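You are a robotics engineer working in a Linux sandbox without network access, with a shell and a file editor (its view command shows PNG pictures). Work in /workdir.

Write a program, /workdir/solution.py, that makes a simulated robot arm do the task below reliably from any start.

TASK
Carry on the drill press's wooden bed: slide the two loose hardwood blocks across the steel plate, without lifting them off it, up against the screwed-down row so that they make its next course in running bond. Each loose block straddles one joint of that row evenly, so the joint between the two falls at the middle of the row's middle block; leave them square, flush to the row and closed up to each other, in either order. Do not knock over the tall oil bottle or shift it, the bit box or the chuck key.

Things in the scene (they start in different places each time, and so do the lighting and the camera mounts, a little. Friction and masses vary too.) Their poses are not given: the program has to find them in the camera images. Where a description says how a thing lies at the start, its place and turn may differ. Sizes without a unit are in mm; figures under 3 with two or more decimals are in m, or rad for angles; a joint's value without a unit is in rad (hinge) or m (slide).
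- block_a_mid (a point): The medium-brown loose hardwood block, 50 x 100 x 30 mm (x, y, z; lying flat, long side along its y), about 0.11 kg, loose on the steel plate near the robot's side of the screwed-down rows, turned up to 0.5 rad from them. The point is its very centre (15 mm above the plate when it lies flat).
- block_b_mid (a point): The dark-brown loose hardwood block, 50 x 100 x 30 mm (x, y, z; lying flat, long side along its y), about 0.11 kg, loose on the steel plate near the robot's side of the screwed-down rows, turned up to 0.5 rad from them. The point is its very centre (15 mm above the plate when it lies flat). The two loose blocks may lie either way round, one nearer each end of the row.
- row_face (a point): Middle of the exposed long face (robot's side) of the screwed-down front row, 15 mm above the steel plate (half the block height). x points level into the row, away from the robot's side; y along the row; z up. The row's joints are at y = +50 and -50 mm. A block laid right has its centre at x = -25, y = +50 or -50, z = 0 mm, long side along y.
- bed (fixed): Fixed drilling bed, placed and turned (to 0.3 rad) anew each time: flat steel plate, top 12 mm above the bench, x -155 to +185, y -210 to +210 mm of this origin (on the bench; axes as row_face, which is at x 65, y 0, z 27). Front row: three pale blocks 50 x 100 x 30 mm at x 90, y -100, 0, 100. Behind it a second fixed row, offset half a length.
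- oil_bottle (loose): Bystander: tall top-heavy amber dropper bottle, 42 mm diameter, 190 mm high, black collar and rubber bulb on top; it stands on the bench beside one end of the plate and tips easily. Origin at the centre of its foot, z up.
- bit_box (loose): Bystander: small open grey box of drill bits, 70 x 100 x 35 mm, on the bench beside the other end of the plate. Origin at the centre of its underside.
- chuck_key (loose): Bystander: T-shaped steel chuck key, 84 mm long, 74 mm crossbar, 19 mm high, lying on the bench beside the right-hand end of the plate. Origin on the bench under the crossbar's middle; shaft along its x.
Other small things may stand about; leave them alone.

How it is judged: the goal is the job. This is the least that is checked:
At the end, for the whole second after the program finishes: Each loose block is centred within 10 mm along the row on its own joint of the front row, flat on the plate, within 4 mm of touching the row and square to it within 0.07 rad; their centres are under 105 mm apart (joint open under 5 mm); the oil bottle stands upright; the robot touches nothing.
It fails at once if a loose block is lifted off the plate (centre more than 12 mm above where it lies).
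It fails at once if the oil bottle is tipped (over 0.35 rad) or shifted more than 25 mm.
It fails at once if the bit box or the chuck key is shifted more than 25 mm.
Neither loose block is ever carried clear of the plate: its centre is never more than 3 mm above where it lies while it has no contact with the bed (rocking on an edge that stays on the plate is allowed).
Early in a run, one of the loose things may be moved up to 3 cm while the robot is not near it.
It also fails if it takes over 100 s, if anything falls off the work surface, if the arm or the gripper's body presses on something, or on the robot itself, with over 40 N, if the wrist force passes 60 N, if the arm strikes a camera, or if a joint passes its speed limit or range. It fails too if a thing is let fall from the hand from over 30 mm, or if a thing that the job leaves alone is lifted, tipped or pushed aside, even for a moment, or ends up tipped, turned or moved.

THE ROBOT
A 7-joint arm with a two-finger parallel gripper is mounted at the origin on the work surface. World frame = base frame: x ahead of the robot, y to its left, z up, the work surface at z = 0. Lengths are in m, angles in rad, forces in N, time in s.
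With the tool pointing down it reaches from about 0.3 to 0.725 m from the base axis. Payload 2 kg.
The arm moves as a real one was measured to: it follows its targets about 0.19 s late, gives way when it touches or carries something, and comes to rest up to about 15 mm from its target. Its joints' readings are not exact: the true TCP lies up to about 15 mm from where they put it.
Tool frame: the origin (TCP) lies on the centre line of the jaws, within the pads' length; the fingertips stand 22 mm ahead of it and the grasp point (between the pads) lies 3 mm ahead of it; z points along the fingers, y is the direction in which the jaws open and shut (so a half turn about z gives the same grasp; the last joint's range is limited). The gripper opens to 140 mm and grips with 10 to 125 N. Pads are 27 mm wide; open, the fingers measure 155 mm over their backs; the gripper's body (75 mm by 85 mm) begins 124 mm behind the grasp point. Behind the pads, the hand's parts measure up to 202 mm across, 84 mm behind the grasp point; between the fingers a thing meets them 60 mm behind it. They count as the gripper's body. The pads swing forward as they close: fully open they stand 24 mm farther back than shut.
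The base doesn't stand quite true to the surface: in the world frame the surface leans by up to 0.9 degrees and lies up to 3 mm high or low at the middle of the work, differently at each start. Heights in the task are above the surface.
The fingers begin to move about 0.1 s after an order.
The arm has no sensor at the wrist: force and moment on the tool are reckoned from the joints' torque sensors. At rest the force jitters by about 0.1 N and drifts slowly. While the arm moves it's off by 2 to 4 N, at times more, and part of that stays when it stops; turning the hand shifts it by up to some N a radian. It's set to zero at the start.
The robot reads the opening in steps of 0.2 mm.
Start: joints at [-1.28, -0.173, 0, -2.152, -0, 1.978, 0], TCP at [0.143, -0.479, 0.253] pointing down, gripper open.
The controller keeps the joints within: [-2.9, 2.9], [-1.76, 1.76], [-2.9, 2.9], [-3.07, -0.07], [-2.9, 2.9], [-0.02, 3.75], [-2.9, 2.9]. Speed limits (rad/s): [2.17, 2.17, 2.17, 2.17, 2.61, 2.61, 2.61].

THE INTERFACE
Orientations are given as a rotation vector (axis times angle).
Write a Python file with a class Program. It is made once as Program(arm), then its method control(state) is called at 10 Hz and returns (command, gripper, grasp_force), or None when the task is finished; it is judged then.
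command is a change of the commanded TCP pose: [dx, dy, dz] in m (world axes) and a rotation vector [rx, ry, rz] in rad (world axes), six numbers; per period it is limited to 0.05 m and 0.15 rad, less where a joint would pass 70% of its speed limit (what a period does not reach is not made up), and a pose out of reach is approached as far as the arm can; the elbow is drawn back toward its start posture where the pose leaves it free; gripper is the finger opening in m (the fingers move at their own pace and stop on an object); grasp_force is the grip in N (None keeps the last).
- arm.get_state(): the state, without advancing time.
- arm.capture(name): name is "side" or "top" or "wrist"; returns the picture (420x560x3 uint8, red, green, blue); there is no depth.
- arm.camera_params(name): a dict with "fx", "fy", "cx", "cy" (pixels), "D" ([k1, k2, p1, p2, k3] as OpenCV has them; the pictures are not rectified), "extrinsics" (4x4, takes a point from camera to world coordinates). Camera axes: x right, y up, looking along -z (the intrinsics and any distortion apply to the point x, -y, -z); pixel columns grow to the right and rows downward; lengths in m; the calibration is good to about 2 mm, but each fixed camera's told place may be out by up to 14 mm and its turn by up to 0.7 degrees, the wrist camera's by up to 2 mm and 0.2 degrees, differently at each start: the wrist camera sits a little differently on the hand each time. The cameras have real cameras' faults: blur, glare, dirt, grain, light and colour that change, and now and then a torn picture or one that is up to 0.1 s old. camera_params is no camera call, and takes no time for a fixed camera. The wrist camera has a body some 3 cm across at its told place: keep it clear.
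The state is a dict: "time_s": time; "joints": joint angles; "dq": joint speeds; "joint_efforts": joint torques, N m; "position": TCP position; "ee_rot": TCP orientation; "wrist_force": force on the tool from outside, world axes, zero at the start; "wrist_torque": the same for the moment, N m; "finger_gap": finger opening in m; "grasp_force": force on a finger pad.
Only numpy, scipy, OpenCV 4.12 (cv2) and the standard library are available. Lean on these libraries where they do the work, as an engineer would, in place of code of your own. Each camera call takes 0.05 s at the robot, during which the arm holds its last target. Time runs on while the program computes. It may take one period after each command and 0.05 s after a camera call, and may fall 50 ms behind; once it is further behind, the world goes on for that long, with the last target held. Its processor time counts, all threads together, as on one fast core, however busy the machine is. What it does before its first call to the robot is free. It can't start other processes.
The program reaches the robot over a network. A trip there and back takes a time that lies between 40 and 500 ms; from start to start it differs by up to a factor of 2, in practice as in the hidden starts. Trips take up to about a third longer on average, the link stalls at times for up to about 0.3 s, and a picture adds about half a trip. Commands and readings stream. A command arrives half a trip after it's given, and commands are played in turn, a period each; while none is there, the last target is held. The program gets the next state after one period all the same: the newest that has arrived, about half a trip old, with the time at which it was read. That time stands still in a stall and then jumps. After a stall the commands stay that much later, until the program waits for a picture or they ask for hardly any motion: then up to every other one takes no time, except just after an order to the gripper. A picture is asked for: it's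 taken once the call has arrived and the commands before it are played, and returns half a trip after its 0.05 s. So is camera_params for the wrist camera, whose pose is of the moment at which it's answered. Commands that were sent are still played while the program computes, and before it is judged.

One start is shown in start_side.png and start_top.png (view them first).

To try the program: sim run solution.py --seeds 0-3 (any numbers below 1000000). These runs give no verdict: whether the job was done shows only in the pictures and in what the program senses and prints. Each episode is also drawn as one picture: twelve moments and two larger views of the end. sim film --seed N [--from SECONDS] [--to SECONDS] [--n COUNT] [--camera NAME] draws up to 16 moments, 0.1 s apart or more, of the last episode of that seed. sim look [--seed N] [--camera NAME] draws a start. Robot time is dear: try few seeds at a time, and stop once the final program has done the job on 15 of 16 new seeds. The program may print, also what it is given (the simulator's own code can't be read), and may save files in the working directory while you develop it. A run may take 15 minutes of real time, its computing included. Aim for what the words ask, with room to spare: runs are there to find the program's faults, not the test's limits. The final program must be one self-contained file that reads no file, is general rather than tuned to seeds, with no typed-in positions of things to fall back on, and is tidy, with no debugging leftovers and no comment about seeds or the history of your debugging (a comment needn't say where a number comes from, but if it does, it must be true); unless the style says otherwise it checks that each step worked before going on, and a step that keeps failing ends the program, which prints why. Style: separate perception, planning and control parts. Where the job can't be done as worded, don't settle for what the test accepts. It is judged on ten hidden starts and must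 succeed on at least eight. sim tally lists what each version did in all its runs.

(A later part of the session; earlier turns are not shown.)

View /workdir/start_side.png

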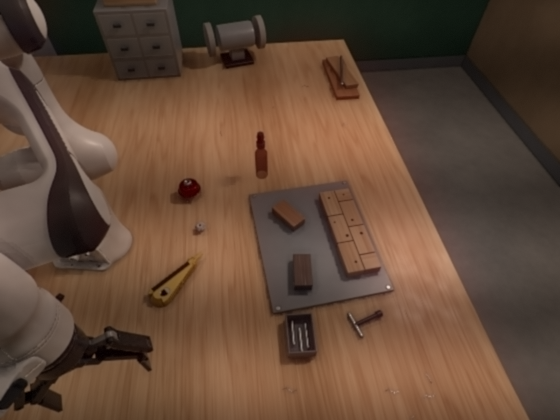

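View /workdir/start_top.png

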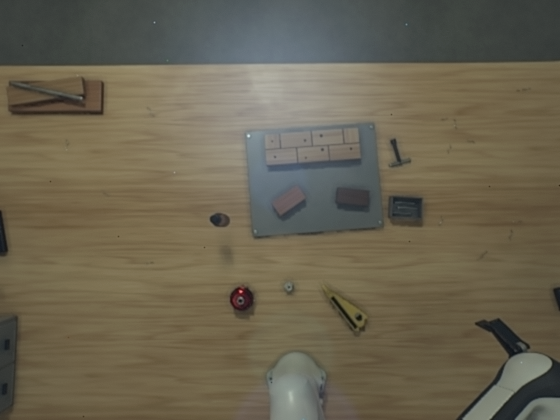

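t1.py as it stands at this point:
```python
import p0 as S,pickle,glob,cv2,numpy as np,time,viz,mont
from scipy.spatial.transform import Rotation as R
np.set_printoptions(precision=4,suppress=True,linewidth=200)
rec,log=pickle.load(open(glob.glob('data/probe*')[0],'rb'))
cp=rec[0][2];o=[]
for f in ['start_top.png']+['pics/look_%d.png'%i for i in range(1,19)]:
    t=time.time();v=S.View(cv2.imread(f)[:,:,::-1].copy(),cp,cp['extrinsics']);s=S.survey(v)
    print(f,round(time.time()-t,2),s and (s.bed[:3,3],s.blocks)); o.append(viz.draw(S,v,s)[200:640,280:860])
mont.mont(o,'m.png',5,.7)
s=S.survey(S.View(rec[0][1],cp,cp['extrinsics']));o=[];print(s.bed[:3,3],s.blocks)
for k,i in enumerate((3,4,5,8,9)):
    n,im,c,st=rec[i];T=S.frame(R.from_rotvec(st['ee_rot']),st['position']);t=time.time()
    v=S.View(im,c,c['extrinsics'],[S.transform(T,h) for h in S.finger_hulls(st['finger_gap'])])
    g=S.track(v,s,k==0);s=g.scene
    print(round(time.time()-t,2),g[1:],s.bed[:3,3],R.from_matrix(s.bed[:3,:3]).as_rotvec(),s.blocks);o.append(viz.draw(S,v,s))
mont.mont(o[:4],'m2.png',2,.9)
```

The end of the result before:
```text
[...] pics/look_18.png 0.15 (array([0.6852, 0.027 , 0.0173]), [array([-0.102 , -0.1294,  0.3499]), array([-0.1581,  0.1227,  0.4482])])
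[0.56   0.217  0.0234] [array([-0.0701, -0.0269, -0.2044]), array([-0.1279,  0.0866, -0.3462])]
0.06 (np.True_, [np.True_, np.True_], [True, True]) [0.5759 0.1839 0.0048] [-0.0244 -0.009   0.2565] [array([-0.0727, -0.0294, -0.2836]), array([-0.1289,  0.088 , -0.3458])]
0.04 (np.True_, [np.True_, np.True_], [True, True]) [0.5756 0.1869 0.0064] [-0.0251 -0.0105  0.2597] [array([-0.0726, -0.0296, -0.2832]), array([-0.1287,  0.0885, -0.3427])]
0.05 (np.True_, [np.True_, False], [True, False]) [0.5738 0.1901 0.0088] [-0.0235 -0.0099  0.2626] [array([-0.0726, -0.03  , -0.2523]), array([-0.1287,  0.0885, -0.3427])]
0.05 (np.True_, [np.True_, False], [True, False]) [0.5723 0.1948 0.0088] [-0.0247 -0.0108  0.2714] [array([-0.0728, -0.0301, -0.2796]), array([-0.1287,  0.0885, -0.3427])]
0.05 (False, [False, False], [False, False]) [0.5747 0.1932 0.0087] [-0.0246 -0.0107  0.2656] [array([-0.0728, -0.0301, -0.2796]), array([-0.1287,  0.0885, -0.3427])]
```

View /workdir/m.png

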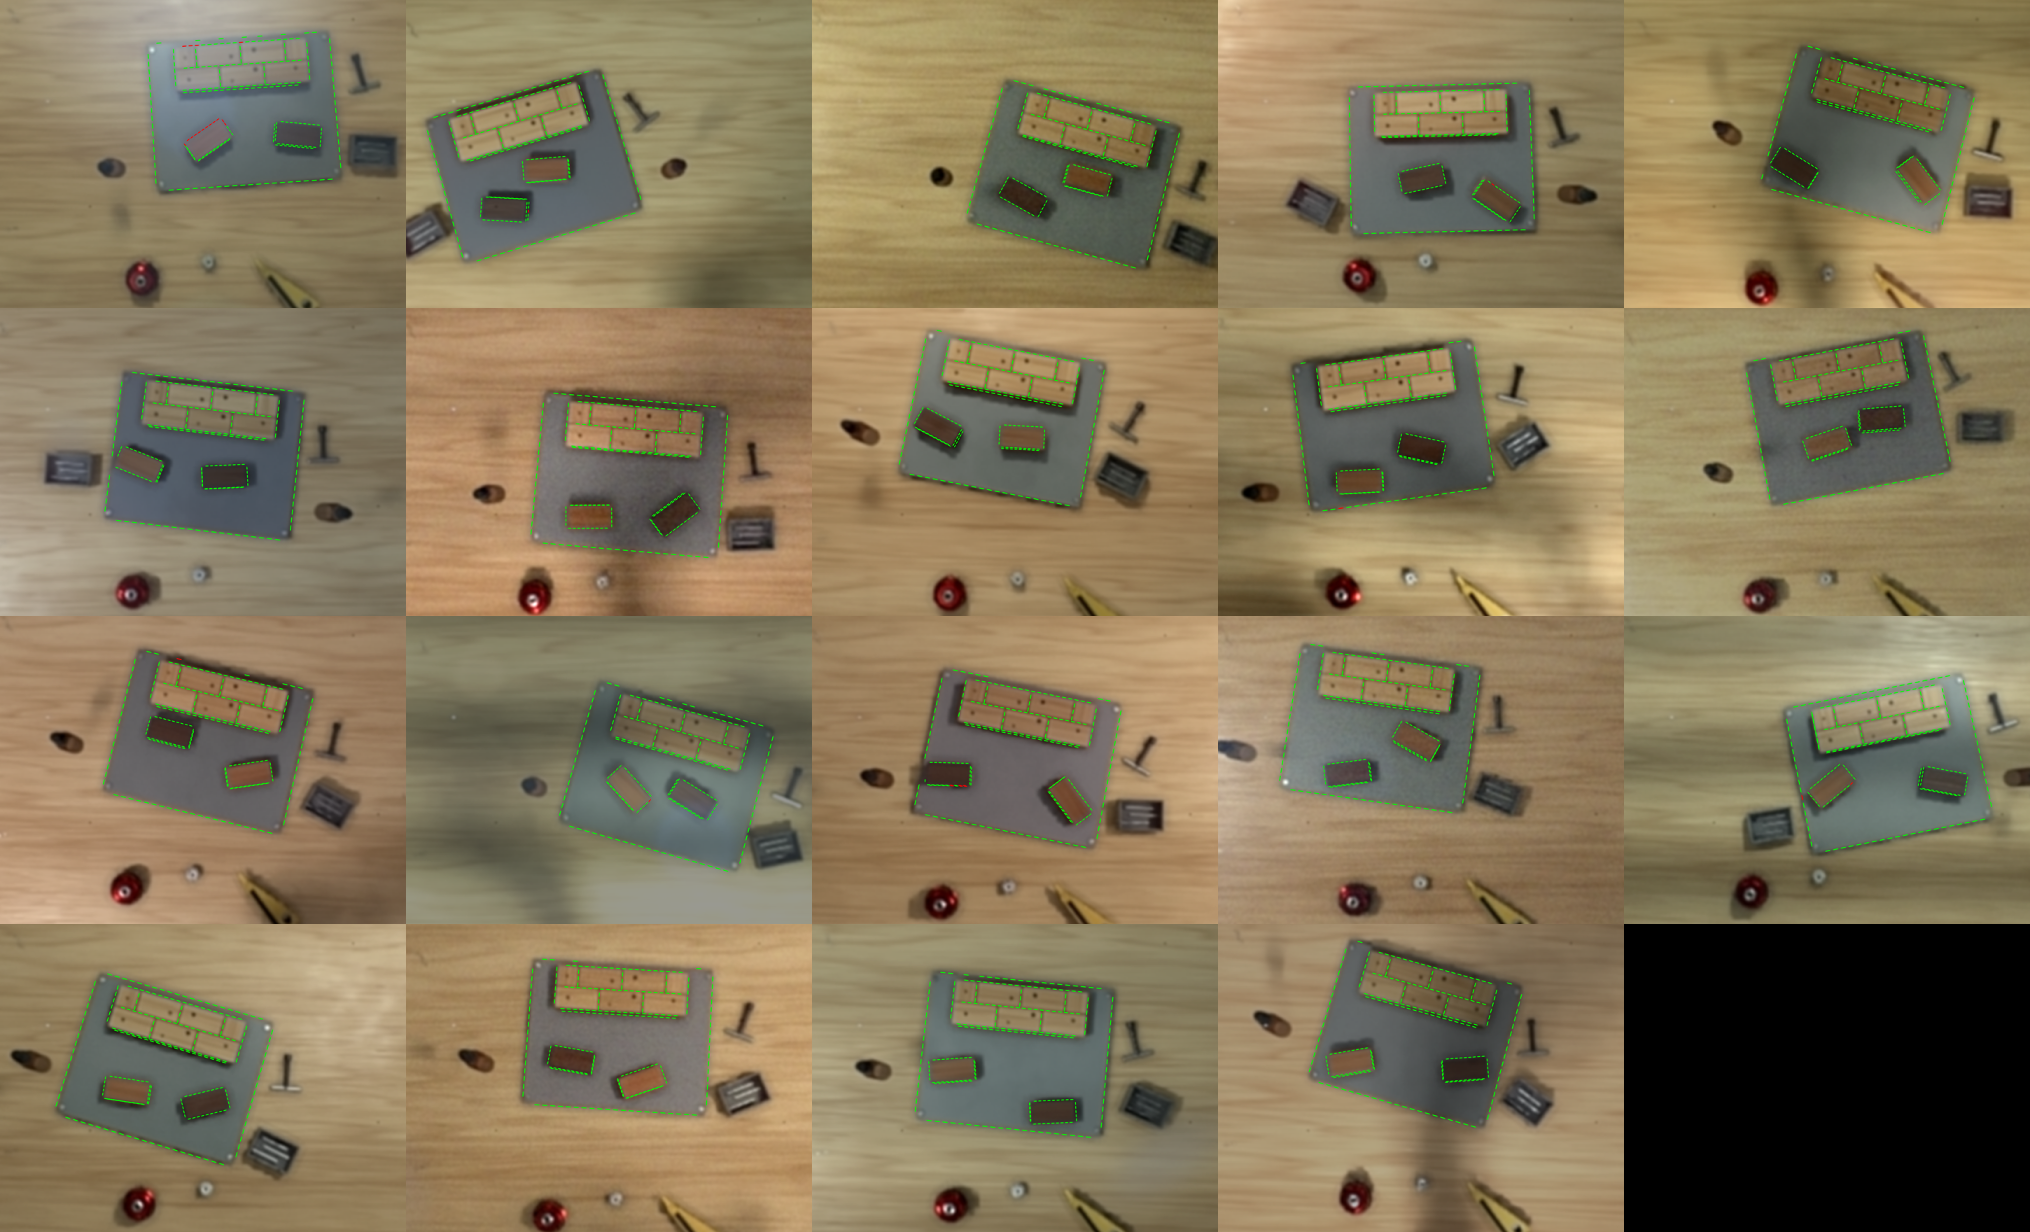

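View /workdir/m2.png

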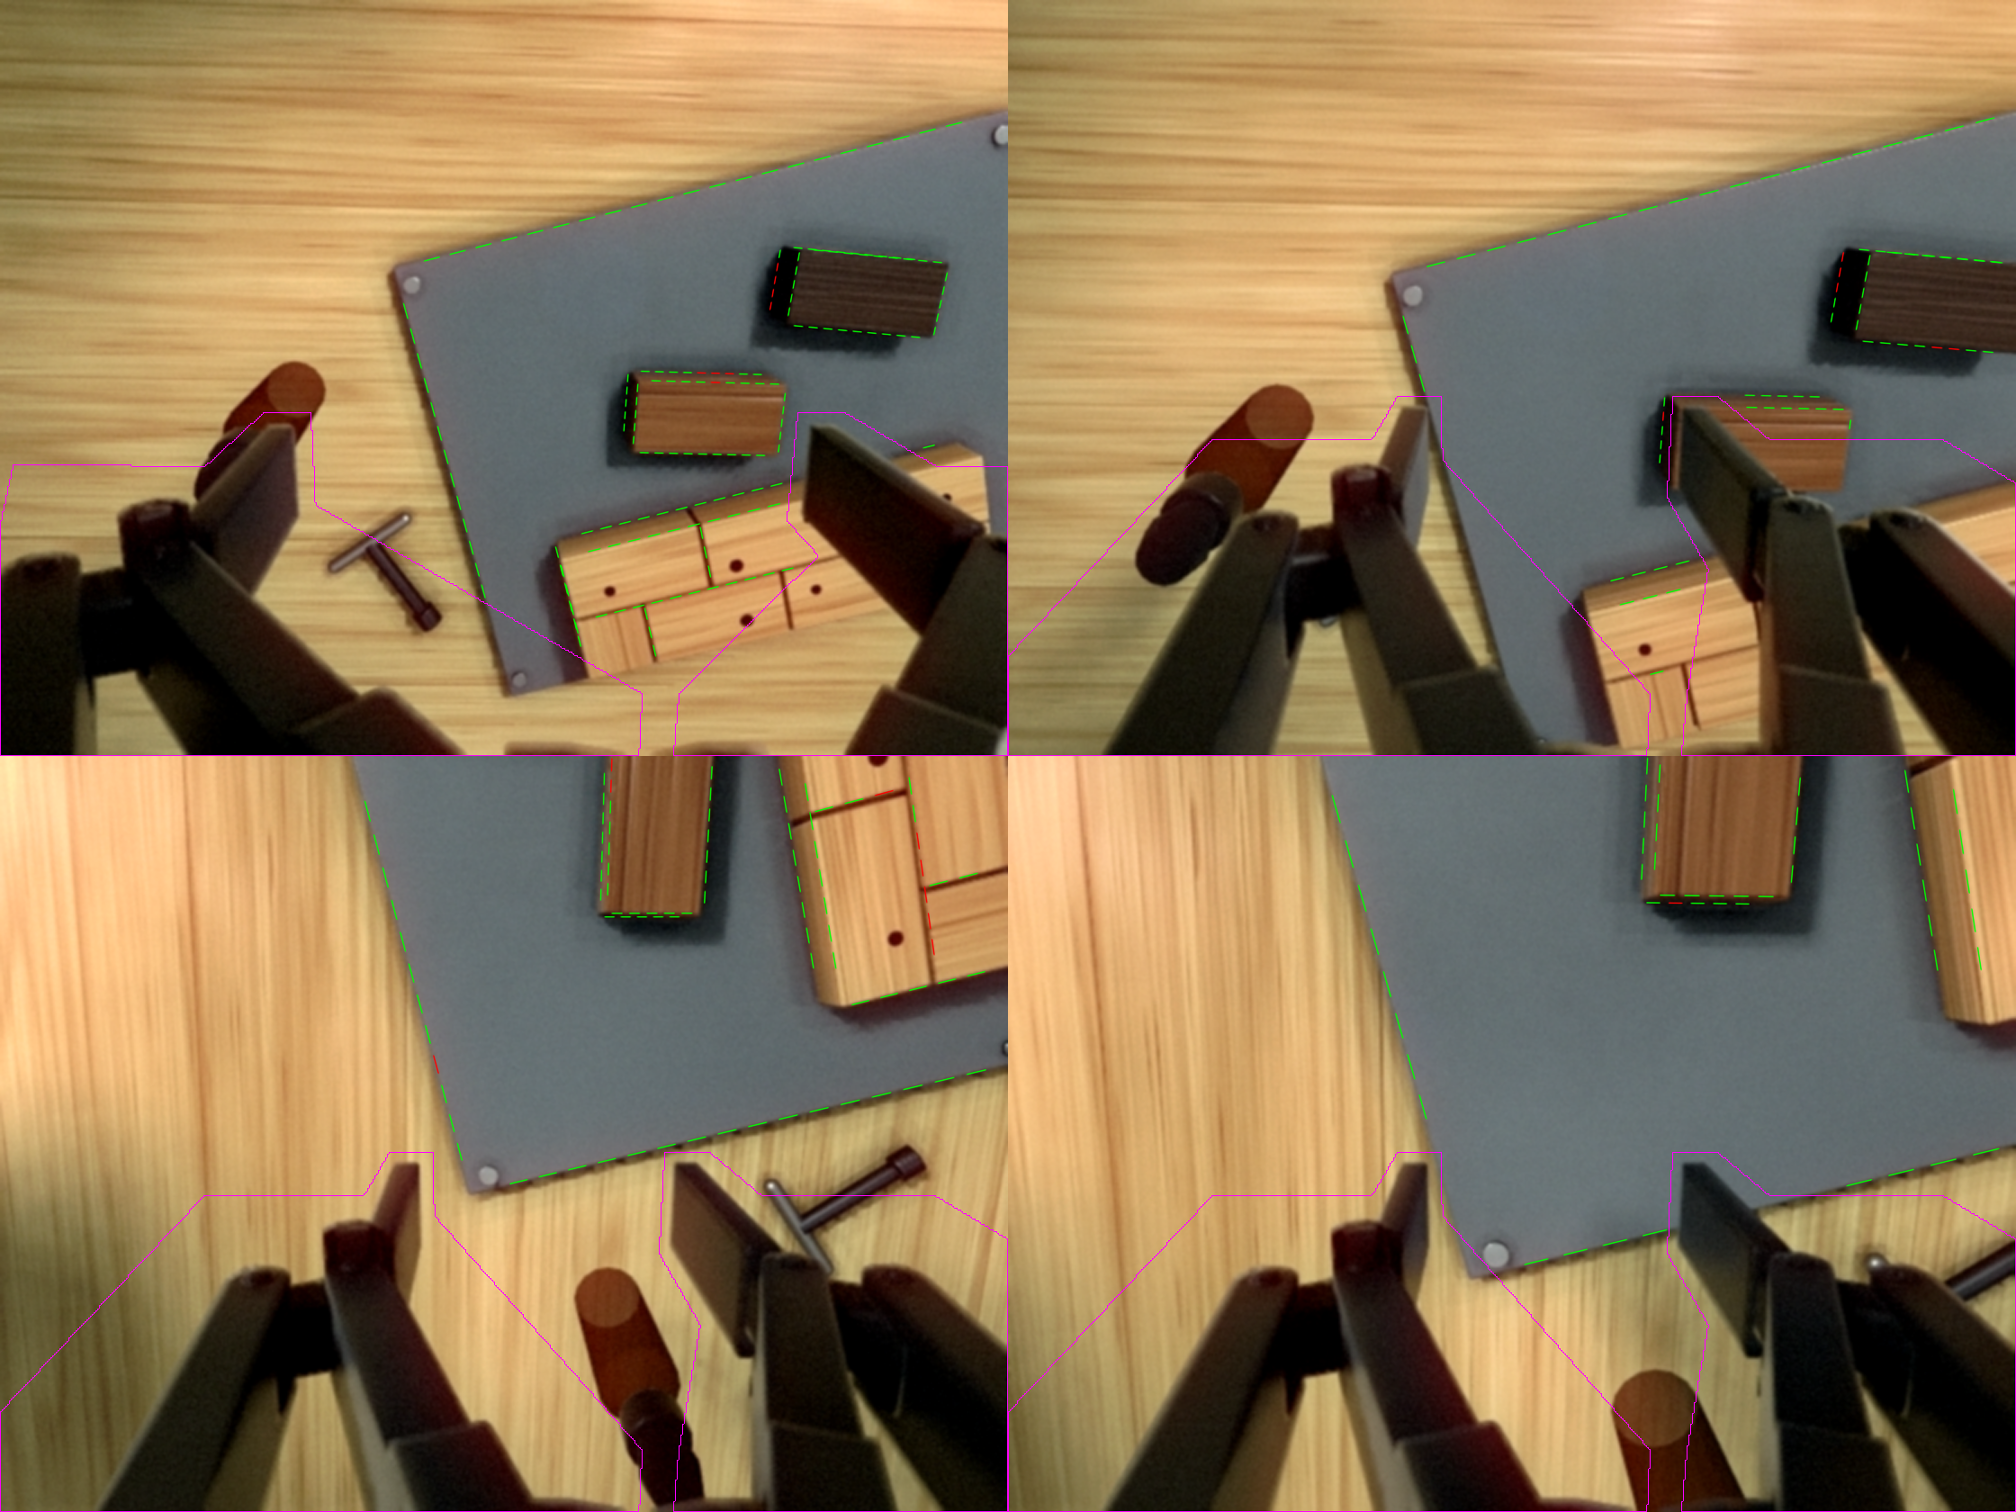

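```bash
cd /workdir; cat >> t1.py <<'E'
cv2.imwrite('m.png',cv2.resize(o[2][:330,600:1120],None,fx=3,fy=3,interpolation=cv2.INTER_CUBIC))
im=rec[5][1]
for r in (60,):
  print(np.c_[np.arange(325,400),im[r-2:r+3,325:400].mean(0)].round().astype(int).T)
  print(np.c_[np.arange(430,525),im[r-1:r+2,430:525].mean(0)].round().astype(int).T)
E
python3 t1.py | tail -32
```

View /workdir/m.png

```text
pics/look_9.png 0.19 (array([ 0.687 , -0.009 ,  0.0138]), [array([-0.0737, -0.0728, -0.1123]), array([-0.1049,  0.0585,  0.1365])])
pics/look_10.png 0.14 (array([0.648 , 0.0049, 0.0162]), [array([-0.1046, -0.1055,  0.3825]), array([-0.0538,  0.0892, -0.0144])])
pics/look_11.png 0.14 (array([ 0.5655, -0.1136,  0.0176]), [array([-0.0869, -0.0676, -0.2783]), array([-0.1036,  0.0755, -0.5503])])
pics/look_12.png 0.14 (array([0.6112, 0.0123, 0.0146]), [array([-0.1248, -0.1322, -0.729 ]), array([-0.1206,  0.147 ,  0.174 ])])
pics/look_13.png 0.15 (array([0.6828, 0.1149, 0.0167]), [array([-0.0731, -0.0861, -0.3764]), array([-0.166 ,  0.0561,  0.2663])])
pics/look_14.png 0.14 (array([ 0.5978, -0.1007,  0.0074]), [array([-0.1169, -0.1095, -0.3828]), array([-0.0772,  0.1395,  0.4901])])
pics/look_15.png 0.14 (array([0.6049, 0.1028, 0.0291]), [array([-0.1013, -0.1107,  0.5234]), array([-0.1231,  0.064 ,  0.1388])])
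pics/look_16.png 0.14 (array([0.6803, 0.0036, 0.0101]), [array([-0.1521, -0.0585,  0.3904]), array([-0.1144,  0.1034, -0.1109])])
pics/look_17.png 0.14 (array([0.6375, 0.0252, 0.0261]), [array([-0.1722, -0.0969,  0.148 ]), array([-0.1035,  0.1345,  0.1703])])
pics/look_18.png 0.15 (array([0.6852, 0.027 , 0.0173]), [array([-0.102 , -0.1294,  0.3499]), array([-0.1581,  0.1227,  0.4482])])
[0.56   0.217  0.0234] [array([-0.0701, -0.0269, -0.2044]), array([-0.1279,  0.0866, -0.3462])]
0.06 (np.True_, [np.True_, np.True_], [True, True]) [0.5759 0.1839 0.0048] [-0.0244 -0.009   0.2565] [array([-0.0727, -0.0294, -0.2836]), array([-0.1289,  0.088 , -0.3458])]
0.04 (np.True_, [np.True_, np.True_], [True, True]) [0.5756 0.1869 0.0064] [-0.0251 -0.0105  0.2597] [array([-0.0726, -0.0296, -0.2832]), array([-0.1287,  0.0885, -0.3427])]
0.05 (np.True_, [np.True_, False], [True, False]) [0.5738 0.1901 0.0088] [-0.0235 -0.0099  0.2626] [array([-0.0726, -0.03  , -0.2523]), array([-0.1287,  0.0885, -0.3427])]
0.05 (np.True_, [np.True_, False], [True, False]) [0.5723 0.1948 0.0088] [-0.0247 -0.0108  0.2714] [array([-0.0728, -0.0301, -0.2796]), array([-0.1287,  0.0885, -0.3427])]
0.05 (False, [False, False], [False, False]) [0.5747 0.1932 0.0087] [-0.0246 -0.0107  0.2656] [array([-0.0728, -0.0301, -0.2796]), array([-0.1287,  0.0885, -0.3427])]
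[[325 326 327 328 329 330 331 332 333 334 335 336 337 338 339 340 341 342 343 344 345 346 347 348 349 350 351 352 353 354 355 356 357 358 359 360 361 362 363 364 365 366 367 368 369 370 371 372 373
  374 375 376 377 378 379 380 381 382 383 384 385 386 387 388 389 390 391 392 393 394 395 396 397 398 399]
 [ 23  25  24  22  21  19  20  23  28  32  41  38  40  41  38  38  42  39  38  37  32  29  39  45  40  41  42  42  44  43  43  40  36  36  41  43  42  39  39  41  41  42  42  43  44  44  44  44  43
   43  42  41  42  41  41  43  43  44  44  44  41  36  38  41  40  33  19   9   6   5   7   7   9   8   8]
 [ 27  28  27  26  24  21  21  23  26  27  33  29  29  27  24  23  28  24  23  22  17  14  25  31  26  26  27  27  29  29  28  25  20  20  26  28  27  23  23  26  26  27  27  28  29  29  29  29  28
   28  27  26  27  26  26  28  28  28  29  29  26  20  22  26  28  22  12   6   5   7   9   8  11  10  10]
 [ 27  28  27  26  25  22  21  22  23  22  28  21  19  16  13  12  16  13  12  12   8   5  15  20  14  14  15  15  17  16  16  14  10  10  15  17  16  13  13  14  14  15  15  17  18  17  17  17  16
   16  14  14  14  14  14  16  16  16  16  17  14  10  12  16  18  14   7   4   5   7   9   8  11  10  11]]
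[[430 431 432 433 434 435 436 437 438 439 440 441 442 443 444 445 446 447 448 449 450 451 452 453 454 455 456 457 458 459 460 461 462 463 464 465 466 467 468 469 470 471 472 473 474 475 476 477 478
  479 480 481 482 483 484 485 486 487 488 489 490 491 492 493 494 495 496 497 498 499 500 501 502 503 504 505 506 507 508 509 510 511 512 513 514 515 516 517 518 519 520 521 522 523 524]
 [ 28  26  27  26  28  25  27  28  26  25  23  23  27  33  38  39  40  41  44  48  51  50  51  51  56  70  76  76  66  62  67  67  65  63  67  69  65  66  71  71  71  68  66  69  72  70  68  74  78
   76  73  73  73  76  77  76  72  72  71  71  71  69  71  72  72  69  64  65  71  73  72  73  72  71  69  70  68  66  49  41  53  60  62  67  67  68  67  66  66  66  66  67  70  69  70]
 [ 28  26  26  24  26  23  25  26  22  20  18  16  18  23  26  27  27  28  31  34  37  35  36  36  40  55  60  60  49  44  50  50  46  44  49  51  46  46  53  53  53  49  47  51  54  52  50  56  59
   58  56  55  55  57  59  58  55  55  53  53  53  50  52  52  53  50  44  45  52  54  54  55  54  53  51  51  49  45  29  20  32  39  42  47  47  48  49  47  47  46  46  48  52  51  53]
 [ 28  26  26  24  26  23  25  26  22  20  17  14  14  15  16  15  15  15  18  20  23  20  21  20  24  37  41  40  31  26  31  30  28  26  30  32  27  28  34  34  34  30  28  31  35  33  30  37  39
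   38  36  36  36  38  39  38  35  35  34  34  33  31  33  33  33  31  26  27  33  35  35  36  35  34  32  33  32  30  14   7  17  24  26  30  30  30  29  29  29  28  28  29  32  32  34]]
```

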